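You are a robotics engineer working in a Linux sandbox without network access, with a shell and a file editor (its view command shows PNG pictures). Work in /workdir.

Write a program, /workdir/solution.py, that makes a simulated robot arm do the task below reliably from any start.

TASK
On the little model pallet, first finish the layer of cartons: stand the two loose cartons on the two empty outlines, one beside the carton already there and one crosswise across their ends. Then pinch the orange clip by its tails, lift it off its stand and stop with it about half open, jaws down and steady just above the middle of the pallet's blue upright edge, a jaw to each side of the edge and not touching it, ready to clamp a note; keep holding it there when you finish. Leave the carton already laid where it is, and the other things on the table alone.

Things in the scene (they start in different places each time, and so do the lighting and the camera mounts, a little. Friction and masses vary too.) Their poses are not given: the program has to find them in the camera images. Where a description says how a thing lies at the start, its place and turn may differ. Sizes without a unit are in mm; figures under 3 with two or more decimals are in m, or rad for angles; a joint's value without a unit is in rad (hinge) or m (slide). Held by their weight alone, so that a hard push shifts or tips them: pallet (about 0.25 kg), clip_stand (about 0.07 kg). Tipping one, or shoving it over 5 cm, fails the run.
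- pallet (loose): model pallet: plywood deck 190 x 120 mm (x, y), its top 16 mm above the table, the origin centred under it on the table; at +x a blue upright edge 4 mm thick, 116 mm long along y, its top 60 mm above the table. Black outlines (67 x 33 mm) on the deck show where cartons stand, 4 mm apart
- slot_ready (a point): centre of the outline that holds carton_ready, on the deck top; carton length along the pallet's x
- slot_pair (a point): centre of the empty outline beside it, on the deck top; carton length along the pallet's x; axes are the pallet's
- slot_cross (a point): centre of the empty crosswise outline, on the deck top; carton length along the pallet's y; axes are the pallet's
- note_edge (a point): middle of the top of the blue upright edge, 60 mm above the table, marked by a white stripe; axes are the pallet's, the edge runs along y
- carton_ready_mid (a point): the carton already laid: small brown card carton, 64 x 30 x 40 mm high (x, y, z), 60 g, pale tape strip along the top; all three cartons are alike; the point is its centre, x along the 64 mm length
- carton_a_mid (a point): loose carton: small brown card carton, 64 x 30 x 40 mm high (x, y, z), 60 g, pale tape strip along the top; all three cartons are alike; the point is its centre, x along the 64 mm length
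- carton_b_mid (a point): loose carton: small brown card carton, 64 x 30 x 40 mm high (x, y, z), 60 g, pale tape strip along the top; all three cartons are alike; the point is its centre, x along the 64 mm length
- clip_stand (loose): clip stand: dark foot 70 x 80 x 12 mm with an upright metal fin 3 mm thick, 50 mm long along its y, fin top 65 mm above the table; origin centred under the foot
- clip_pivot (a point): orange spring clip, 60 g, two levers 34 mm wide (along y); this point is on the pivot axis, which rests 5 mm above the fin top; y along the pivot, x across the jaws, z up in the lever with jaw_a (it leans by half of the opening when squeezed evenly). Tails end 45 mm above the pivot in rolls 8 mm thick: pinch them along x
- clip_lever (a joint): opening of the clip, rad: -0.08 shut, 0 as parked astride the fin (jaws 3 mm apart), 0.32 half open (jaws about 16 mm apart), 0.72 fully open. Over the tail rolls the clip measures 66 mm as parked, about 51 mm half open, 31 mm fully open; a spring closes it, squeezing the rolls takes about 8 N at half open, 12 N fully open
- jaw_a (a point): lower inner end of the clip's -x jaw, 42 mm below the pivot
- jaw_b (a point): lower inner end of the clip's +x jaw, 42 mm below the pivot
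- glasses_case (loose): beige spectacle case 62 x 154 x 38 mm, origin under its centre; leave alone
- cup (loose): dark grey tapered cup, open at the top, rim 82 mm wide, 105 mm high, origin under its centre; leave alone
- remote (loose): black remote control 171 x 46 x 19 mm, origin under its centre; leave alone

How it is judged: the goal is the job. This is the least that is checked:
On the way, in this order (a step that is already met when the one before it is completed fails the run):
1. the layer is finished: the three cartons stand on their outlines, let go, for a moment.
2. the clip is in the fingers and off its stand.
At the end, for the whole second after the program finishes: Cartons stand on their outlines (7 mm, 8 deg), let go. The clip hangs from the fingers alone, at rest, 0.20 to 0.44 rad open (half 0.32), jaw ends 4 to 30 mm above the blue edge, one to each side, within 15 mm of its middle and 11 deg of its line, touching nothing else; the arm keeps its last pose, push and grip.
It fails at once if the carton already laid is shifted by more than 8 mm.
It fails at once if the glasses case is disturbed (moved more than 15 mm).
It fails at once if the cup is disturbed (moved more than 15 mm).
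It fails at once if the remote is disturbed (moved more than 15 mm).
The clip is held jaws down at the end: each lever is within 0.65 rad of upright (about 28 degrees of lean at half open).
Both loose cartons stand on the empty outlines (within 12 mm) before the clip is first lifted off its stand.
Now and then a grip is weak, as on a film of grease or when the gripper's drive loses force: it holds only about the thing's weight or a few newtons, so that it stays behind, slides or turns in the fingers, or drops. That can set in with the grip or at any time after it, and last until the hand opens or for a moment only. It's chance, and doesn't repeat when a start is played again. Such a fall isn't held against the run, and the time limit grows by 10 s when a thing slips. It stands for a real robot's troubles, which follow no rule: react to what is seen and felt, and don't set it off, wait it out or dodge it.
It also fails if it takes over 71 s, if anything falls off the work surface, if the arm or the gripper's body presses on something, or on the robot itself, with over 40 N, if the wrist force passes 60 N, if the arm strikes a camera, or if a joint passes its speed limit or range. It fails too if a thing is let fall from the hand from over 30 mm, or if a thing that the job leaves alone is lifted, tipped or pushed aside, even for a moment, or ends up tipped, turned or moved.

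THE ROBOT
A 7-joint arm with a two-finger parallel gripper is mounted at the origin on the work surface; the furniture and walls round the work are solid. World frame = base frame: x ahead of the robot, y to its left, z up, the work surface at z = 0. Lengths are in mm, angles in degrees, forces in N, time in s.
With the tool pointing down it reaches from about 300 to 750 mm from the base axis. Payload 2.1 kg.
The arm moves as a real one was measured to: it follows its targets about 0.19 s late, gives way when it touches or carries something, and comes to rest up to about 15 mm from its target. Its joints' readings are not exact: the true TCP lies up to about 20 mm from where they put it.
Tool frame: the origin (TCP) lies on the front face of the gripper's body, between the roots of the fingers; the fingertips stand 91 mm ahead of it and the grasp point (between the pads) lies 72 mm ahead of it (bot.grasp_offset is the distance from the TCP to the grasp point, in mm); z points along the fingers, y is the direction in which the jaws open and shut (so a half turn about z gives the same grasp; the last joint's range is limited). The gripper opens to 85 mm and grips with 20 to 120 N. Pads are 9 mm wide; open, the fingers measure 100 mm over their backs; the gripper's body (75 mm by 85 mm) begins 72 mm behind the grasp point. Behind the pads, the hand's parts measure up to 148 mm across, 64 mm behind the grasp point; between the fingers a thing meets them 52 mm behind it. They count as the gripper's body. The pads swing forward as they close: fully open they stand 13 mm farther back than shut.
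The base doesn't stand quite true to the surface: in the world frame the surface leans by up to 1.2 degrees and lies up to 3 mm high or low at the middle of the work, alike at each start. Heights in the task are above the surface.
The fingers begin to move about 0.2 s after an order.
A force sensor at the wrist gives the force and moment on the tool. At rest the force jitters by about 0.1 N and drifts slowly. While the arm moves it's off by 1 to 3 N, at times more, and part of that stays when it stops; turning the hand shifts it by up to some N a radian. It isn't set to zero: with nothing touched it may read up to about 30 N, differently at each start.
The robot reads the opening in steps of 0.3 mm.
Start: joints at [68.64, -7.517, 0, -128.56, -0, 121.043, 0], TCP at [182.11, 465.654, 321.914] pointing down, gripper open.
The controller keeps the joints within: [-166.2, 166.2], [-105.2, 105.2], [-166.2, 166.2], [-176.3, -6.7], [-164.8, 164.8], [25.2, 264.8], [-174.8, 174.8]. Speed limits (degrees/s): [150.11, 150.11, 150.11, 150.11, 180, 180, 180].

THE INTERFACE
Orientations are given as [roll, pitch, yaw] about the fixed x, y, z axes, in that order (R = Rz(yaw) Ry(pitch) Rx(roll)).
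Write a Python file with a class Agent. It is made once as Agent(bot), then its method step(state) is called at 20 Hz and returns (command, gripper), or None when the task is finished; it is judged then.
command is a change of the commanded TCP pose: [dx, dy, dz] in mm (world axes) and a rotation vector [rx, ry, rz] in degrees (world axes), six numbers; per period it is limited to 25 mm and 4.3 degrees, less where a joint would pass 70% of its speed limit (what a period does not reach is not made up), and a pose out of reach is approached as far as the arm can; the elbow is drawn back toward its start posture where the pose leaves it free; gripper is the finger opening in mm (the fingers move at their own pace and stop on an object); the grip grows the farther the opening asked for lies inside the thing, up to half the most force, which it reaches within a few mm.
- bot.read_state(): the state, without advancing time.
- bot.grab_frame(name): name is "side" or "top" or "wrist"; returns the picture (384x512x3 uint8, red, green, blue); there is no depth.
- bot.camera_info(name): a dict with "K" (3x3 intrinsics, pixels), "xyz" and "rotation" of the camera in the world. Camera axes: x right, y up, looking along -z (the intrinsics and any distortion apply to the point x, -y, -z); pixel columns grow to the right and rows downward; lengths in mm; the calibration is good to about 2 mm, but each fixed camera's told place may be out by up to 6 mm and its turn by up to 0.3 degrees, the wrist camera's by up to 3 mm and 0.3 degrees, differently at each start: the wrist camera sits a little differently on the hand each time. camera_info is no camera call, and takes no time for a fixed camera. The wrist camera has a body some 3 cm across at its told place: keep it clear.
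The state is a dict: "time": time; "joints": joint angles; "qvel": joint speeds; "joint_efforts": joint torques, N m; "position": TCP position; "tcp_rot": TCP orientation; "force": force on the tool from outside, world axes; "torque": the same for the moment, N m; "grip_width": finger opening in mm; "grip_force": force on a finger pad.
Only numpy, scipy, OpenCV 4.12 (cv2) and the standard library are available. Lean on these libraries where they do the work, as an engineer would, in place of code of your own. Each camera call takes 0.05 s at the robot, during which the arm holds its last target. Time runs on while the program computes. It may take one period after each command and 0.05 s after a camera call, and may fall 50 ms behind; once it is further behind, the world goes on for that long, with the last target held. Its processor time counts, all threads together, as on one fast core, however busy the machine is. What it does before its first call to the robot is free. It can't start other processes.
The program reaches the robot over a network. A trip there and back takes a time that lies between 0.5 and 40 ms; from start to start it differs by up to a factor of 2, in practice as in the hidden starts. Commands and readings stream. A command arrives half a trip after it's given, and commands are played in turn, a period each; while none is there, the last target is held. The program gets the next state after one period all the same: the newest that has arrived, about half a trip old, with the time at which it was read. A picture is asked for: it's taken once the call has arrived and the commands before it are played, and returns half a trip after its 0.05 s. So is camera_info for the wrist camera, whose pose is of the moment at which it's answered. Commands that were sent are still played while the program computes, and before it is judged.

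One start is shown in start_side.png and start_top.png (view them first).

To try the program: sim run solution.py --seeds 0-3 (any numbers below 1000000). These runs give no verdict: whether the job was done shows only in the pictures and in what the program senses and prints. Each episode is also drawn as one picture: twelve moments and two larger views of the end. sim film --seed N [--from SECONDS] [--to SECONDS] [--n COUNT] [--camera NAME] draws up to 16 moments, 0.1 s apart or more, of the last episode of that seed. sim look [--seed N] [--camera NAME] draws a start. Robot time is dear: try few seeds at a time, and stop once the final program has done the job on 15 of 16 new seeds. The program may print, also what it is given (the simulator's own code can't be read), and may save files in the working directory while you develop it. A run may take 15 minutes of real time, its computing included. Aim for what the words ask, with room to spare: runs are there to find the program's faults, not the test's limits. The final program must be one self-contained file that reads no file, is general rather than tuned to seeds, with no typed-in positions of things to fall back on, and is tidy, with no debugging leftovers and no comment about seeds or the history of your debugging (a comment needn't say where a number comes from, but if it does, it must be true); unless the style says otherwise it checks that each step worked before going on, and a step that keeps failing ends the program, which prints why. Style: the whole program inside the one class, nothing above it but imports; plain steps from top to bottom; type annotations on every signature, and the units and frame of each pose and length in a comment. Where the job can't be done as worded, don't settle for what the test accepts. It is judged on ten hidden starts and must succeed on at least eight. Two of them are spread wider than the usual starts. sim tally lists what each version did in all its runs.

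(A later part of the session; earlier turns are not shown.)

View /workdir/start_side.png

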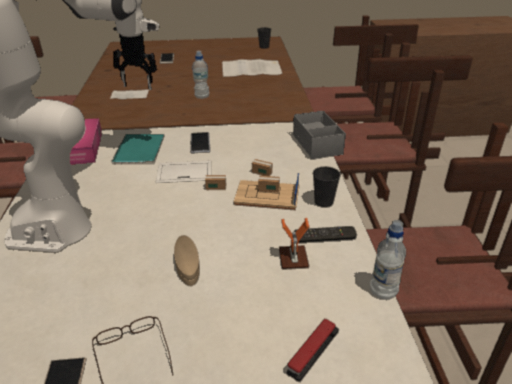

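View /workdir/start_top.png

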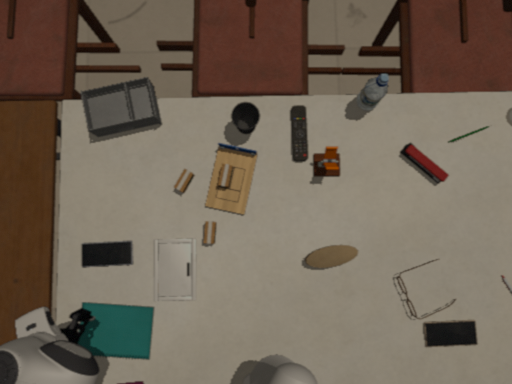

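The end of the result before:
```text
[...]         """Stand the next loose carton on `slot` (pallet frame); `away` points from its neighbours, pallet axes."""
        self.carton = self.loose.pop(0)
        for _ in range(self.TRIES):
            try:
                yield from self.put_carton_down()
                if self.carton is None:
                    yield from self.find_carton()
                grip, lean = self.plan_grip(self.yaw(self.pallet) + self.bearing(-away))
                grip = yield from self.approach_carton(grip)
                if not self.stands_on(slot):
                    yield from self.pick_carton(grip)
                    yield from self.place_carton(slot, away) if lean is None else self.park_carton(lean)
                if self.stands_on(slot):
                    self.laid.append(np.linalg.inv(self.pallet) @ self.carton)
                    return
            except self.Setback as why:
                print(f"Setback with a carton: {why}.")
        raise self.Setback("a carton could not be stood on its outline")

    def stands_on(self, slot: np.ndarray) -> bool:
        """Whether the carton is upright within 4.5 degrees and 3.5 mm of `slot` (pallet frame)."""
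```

```bash
cd /workdir && cp solution.py dev/v4.py && sim run solution.py --seeds 100-103 | tee -a runs/final.txt
```

```text
seed 100: ran (43.5 s, 1.95 s of it while the program computed)
  peaks (forces smoothed over 0.04 s; joint_speed as a share of its limit): {'wrist_N': 11.85, 'joint_speed': 0.47}
  printed:
    Done: the layer is finished and the clip is held over the blue edge.
seed 101: ran (43.13 s, 2.08 s of it while the program computed)
  peaks (forces smoothed over 0.04 s; joint_speed as a share of its limit): {'wrist_N': 10.58, 'joint_speed': 0.48}
  printed:
    Setback with a carton: the fingers did not close firmly on the carton.
    Done: the layer is finished and the clip is held over the blue edge.
seed 102: ran (41.67 s, 1.95 s of it while the program computed)
  peaks (forces smoothed over 0.04 s; joint_speed as a share of its limit): {'wrist_N': 8.77, 'joint_speed': 0.49}
  printed:
    Done: the layer is finished and the clip is held over the blue edge.
seed 103: ran (41.55 s, 2.02 s of it while the program computed)
  peaks (forces smoothed over 0.04 s; joint_speed as a share of its limit): {'wrist_N': 11.49, 'joint_speed': 0.43}
  printed:
    Done: the layer is finished and the clip is held over the blue edge.
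seed 100 drawn, picture: /workdir/pics/film_33_100.png
seed 101 drawn, picture: /workdir/pics/film_33_101.png
seed 102 drawn, picture: /workdir/pics/film_33_102.png
seed 103 drawn, picture: /workdir/pics/film_33_103.png
4 run
```

```bash
cd /workdir && cat > dev/ends.py <<'E'
import sys,glob,cv2,numpy as np
rows=[]
for s in sys.argv[1:]:
    f=max(glob.glob(f'/workdir/pics/film_*_{s}.png'),key=lambda p:int(p.split('_')[-2]));im=cv2.imread(f)
    w=im[675+110:675+380,110:600];side=im[450+20:450+190,900+70:900+240];t=im[675+90:675+360,600+130:600+480]
    r=np.hstack([w,cv2.resize(side,(270,270),interpolation=cv2.INTER_CUBIC)]);r=r.copy();cv2.putText(r,s,(5,25),0,.8,(0,0,255),2);rows.append(cv2.resize(r,None,fx=1.3,fy=1.3,interpolation=cv2.INTER_CUBIC))
if len(rows)%2: rows.append(rows[0]*0)
cv2.imwrite('/workdir/m2.png',np.vstack([np.hstack(rows[i:i+2]) for i in range(0,len(rows),2)]))
E
python3 dev/ends.py 100 101 102 103
```

View /workdir/m2.png

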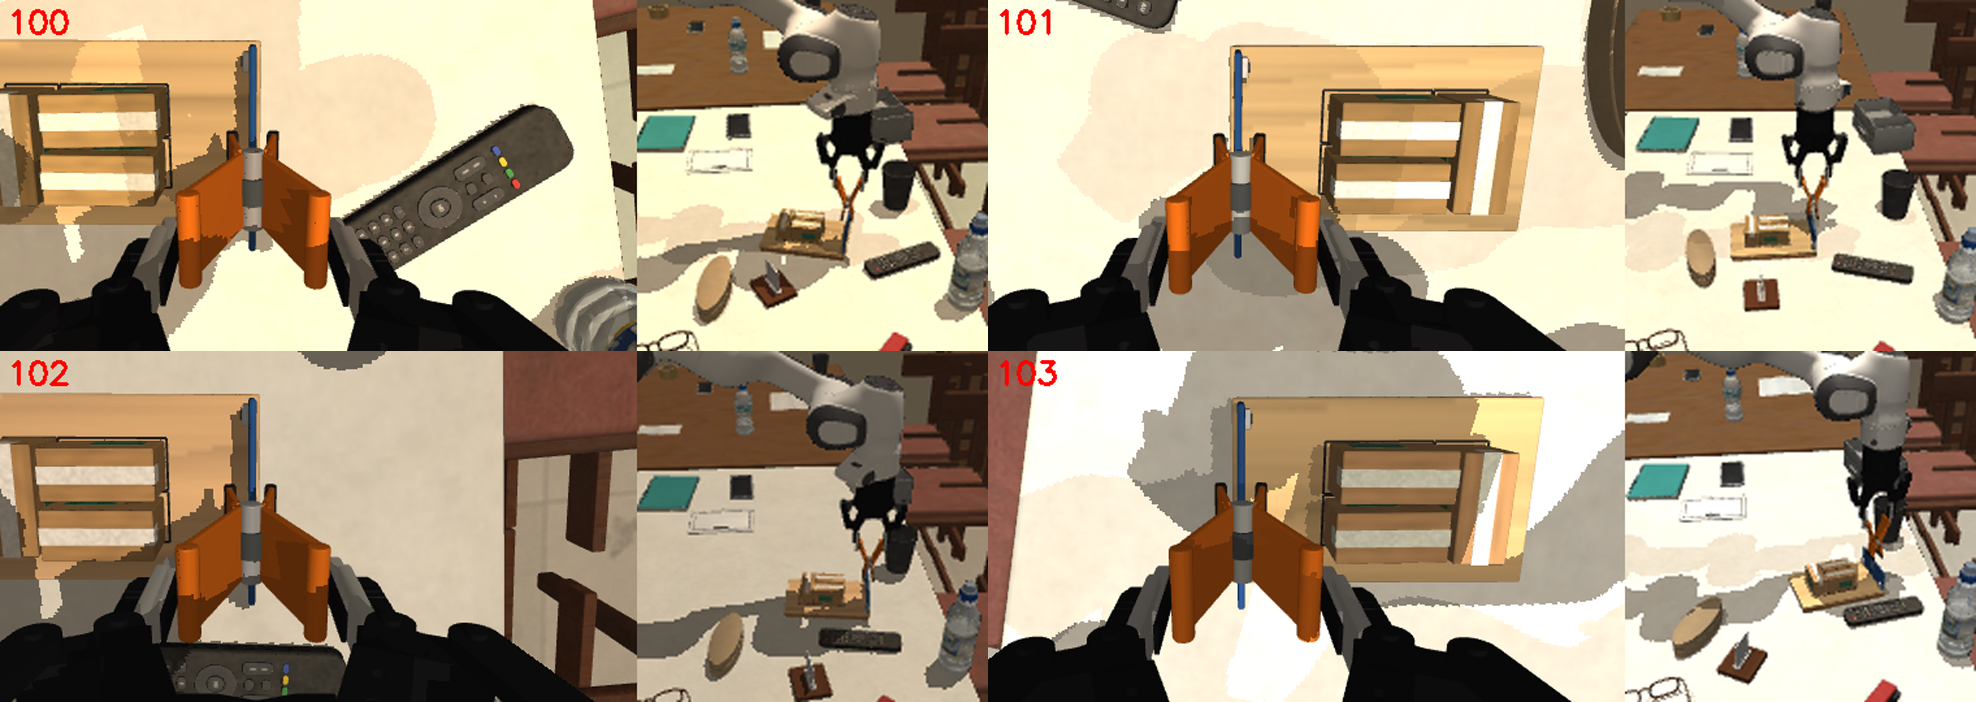

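```bash
cd /workdir && sim run solution.py --seeds 104-109 | tee -a runs/final.txt | grep -v -E "drawn|printed"; python3 dev/ends.py 104 105 106 107 108 109
```

View /workdir/m2.png

```text
seed 104: ran (38.5 s, 1.99 s of it while the program computed)
  peaks (forces smoothed over 0.04 s; joint_speed as a share of its limit): {'wrist_N': 11.5, 'joint_speed': 0.37}
    Done: the layer is finished and the clip is held over the blue edge.
seed 105: ran (39.11 s, 1.93 s of it while the program computed)
  peaks (forces smoothed over 0.04 s; joint_speed as a share of its limit): {'wrist_N': 8.92, 'joint_speed': 0.46}
    Done: the layer is finished and the clip is held over the blue edge.
seed 106: ran (39.43 s, 1.95 s of it while the program computed)
  peaks (forces smoothed over 0.04 s; joint_speed as a share of its limit): {'wrist_N': 10.63, 'joint_speed': 0.47}
    Done: the layer is finished and the clip is held over the blue edge.
seed 107: ran (42.58 s, 2.13 s of it while the program computed)
  peaks (forces smoothed over 0.04 s; joint_speed as a share of its limit): {'wrist_N': 11.02, 'joint_speed': 0.45}
    Done: the layer is finished and the clip is held over the blue edge.
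seed 108: ran (44.21 s, 1.82 s of it while the program computed)
  peaks (forces smoothed over 0.04 s; joint_speed as a share of its limit): {'wrist_N': 10.66, 'joint_speed': 0.48}
    Done: the layer is finished and the clip is held over the blue edge.
seed 109: ran (41.16 s, 1.94 s of it while the program computed)
  peaks (forces smoothed over 0.04 s; joint_speed as a share of its limit): {'wrist_N': 12.53, 'joint_speed': 0.48}
    Done: the layer is finished and the clip is held over the blue edge.
6 run
```

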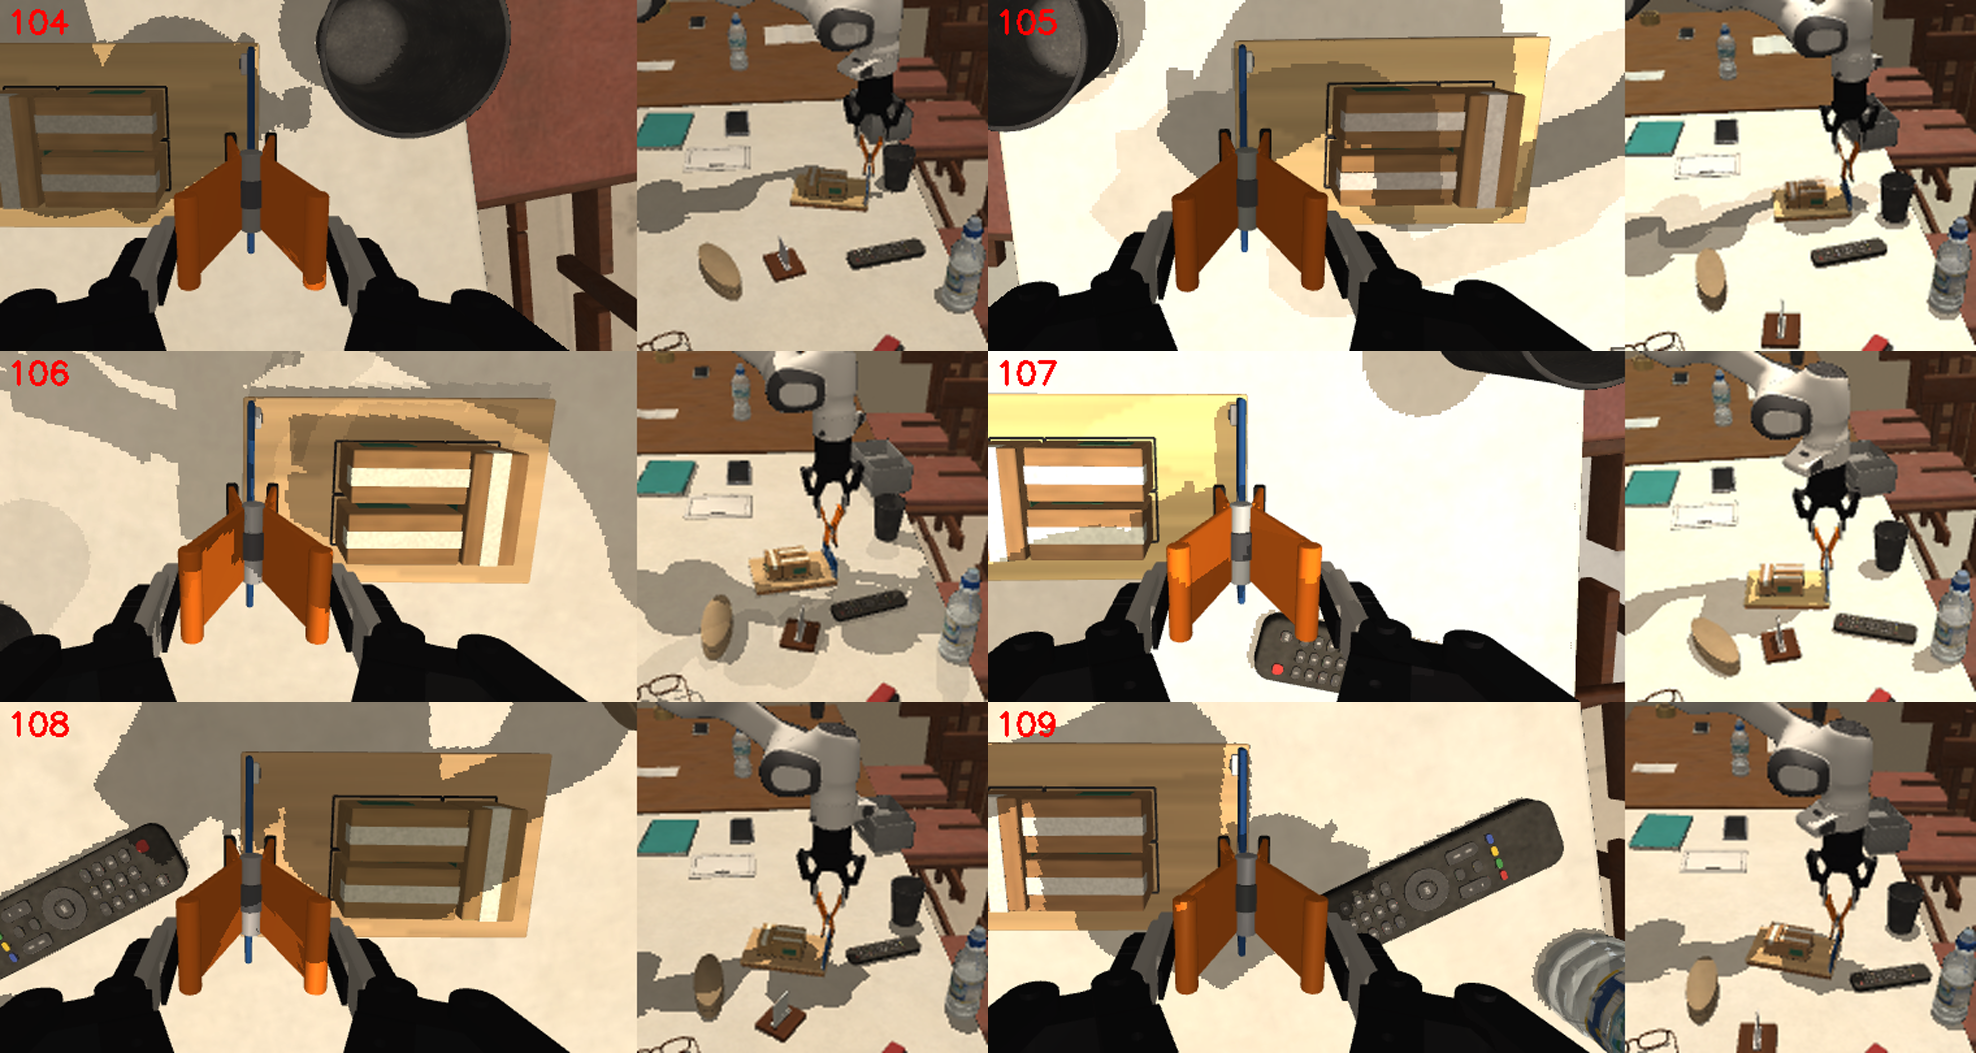

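```bash
cd /workdir && sim run solution.py --seeds 110-115 | tee -a runs/final.txt | grep -v -E "drawn|printed"; python3 dev/ends.py 110 111 112 113 114 115; sim tally | tail -8
```

View /workdir/m2.png

```text
seed 110: ran (39.48 s, 1.92 s of it while the program computed)
  peaks (forces smoothed over 0.04 s; joint_speed as a share of its limit): {'wrist_N': 11.58, 'joint_speed': 0.5}
    Done: the layer is finished and the clip is held over the blue edge.
seed 111: ran (47.83 s, 2.12 s of it while the program computed)
  peaks (forces smoothed over 0.04 s; joint_speed as a share of its limit): {'wrist_N': 9.48, 'joint_speed': 0.46}
    Setback with a carton: the grip has gone weak.
    Done: the layer is finished and the clip is held over the blue edge.
seed 112: ran (41.49 s, 1.97 s of it while the program computed)
  peaks (forces smoothed over 0.04 s; joint_speed as a share of its limit): {'wrist_N': 10.78, 'joint_speed': 0.47}
    Done: the layer is finished and the clip is held over the blue edge.
seed 113: ran (41.54 s, 1.93 s of it while the program computed)
  peaks (forces smoothed over 0.04 s; joint_speed as a share of its limit): {'wrist_N': 9.57, 'joint_speed': 0.45}
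    Done: the layer is finished and the clip is held over the blue edge.
seed 114: ran (40.81 s, 1.88 s of it while the program computed)
  peaks (forces smoothed over 0.04 s; joint_speed as a share of its limit): {'wrist_N': 14.2, 'joint_speed': 0.45}
    Done: the layer is finished and the clip is held over the blue edge.
seed 115: ran (39.6 s, 2.02 s of it while the program computed)
  peaks (forces smoothed over 0.04 s; joint_speed as a share of its limit): {'wrist_N': 11.62, 'joint_speed': 0.33}
    Done: the layer is finished and the clip is held over the blue edge.
6 run
version 11, dev/run.py: 1 runs, on seeds 14; peak wrist force 29 N, highest fall 8 mm, largest shift of a thing to be left alone 60 mm
version 12, dev/run.py: 1 runs, on seeds 12; peak wrist force 12 N, highest fall 6 mm, largest shift of a thing to be left alone 2 mm
version 13, dev/run.py: 1 runs, on seeds 14; peak wrist force 13 N, highest fall 8 mm, largest shift of a thing to be left alone 0 mm
version 14, dev/run.py: 1 runs, on seeds 38; peak wrist force 10 N, highest fall 0 mm, largest shift of a thing to be left alone 0 mm
version 15, dev/run.py: 1 runs, on seeds 15; peak wrist force 3 N, highest fall 0 mm, largest shift of a thing to be left alone 0 mm
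version 16, dev/run.py: 1 runs, on seeds 15; peak wrist force 4 N, highest fall 0 mm, largest shift of a thing to be left alone 0 mm
version 17, dev/run.py: 1 runs, on seeds 14; peak wrist force 13 N, highest fall 10 mm, largest shift of a thing to be left alone 0 mm
version 18, solution.py as it stands: 16 runs, on seeds 100-115; peak wrist force 14 N, highest fall 0 mm, largest shift of a thing to be left alone 0 mm
```

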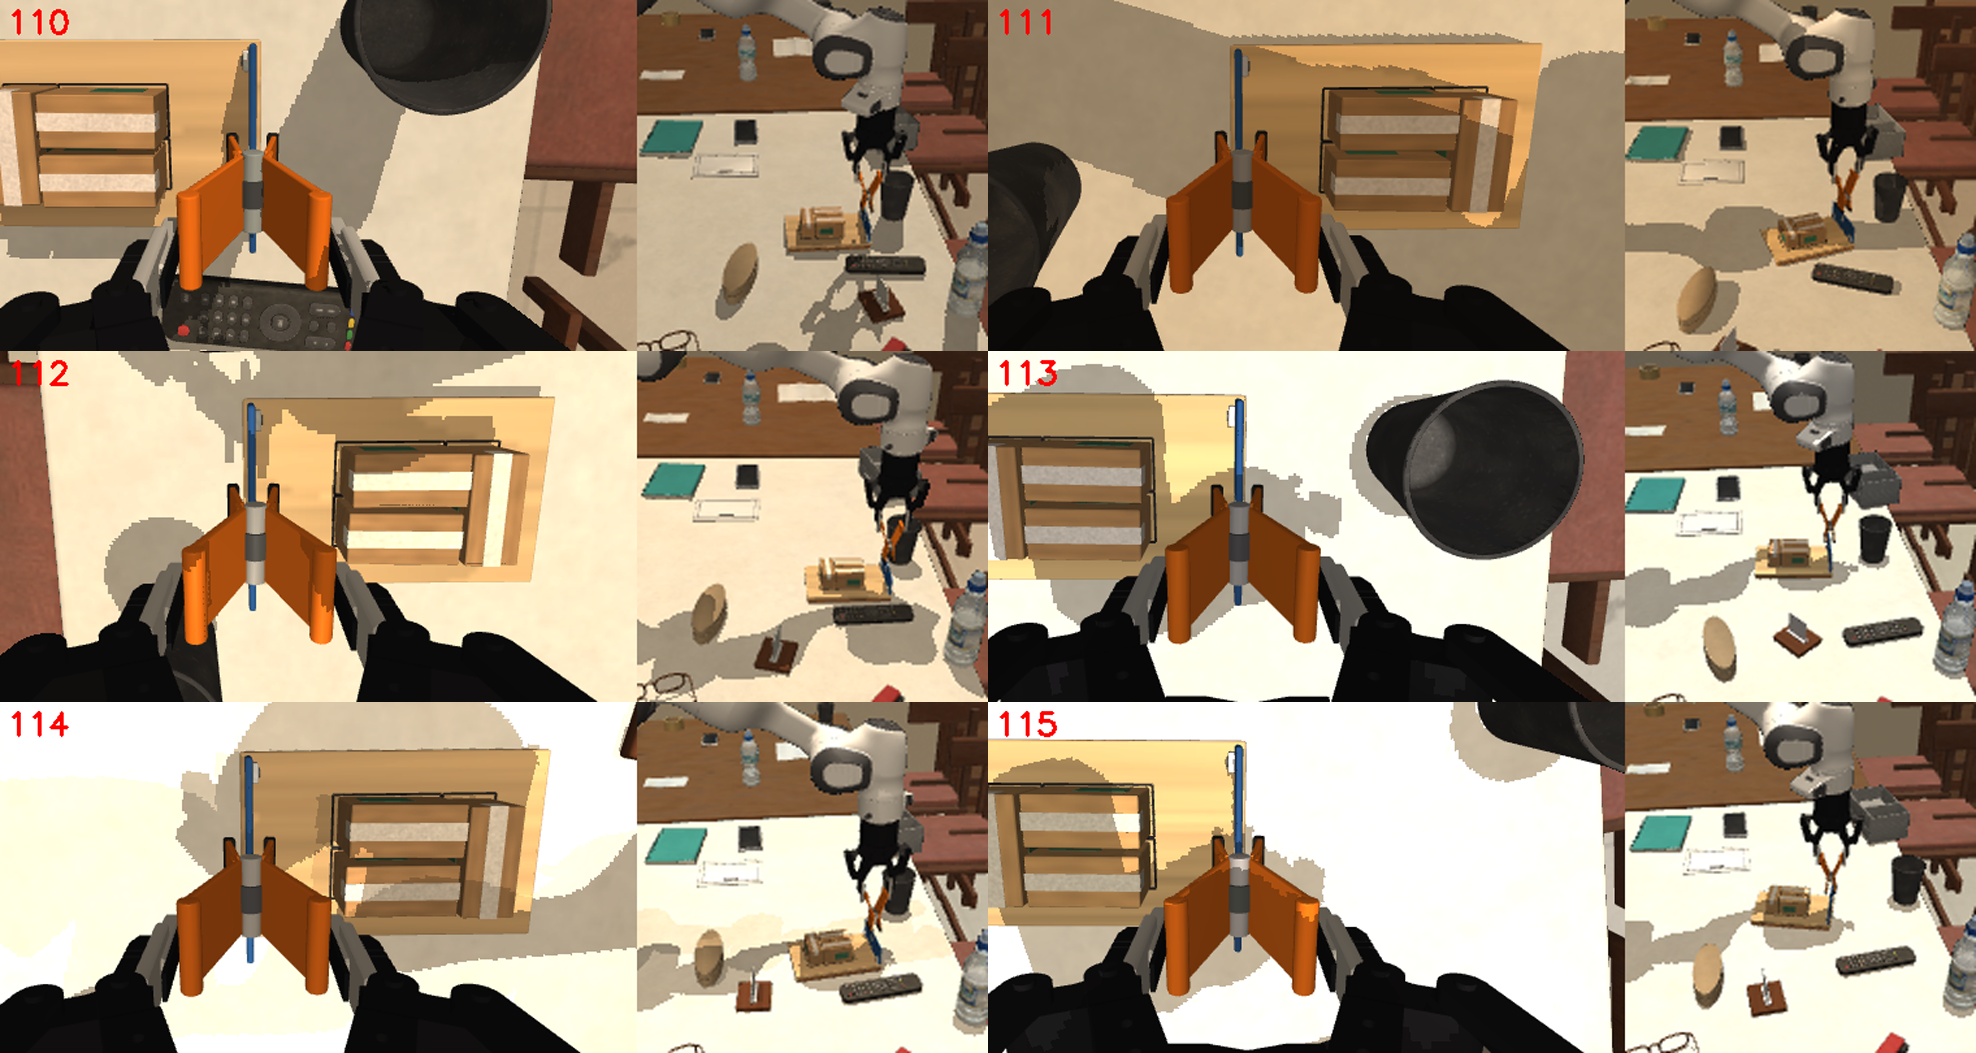

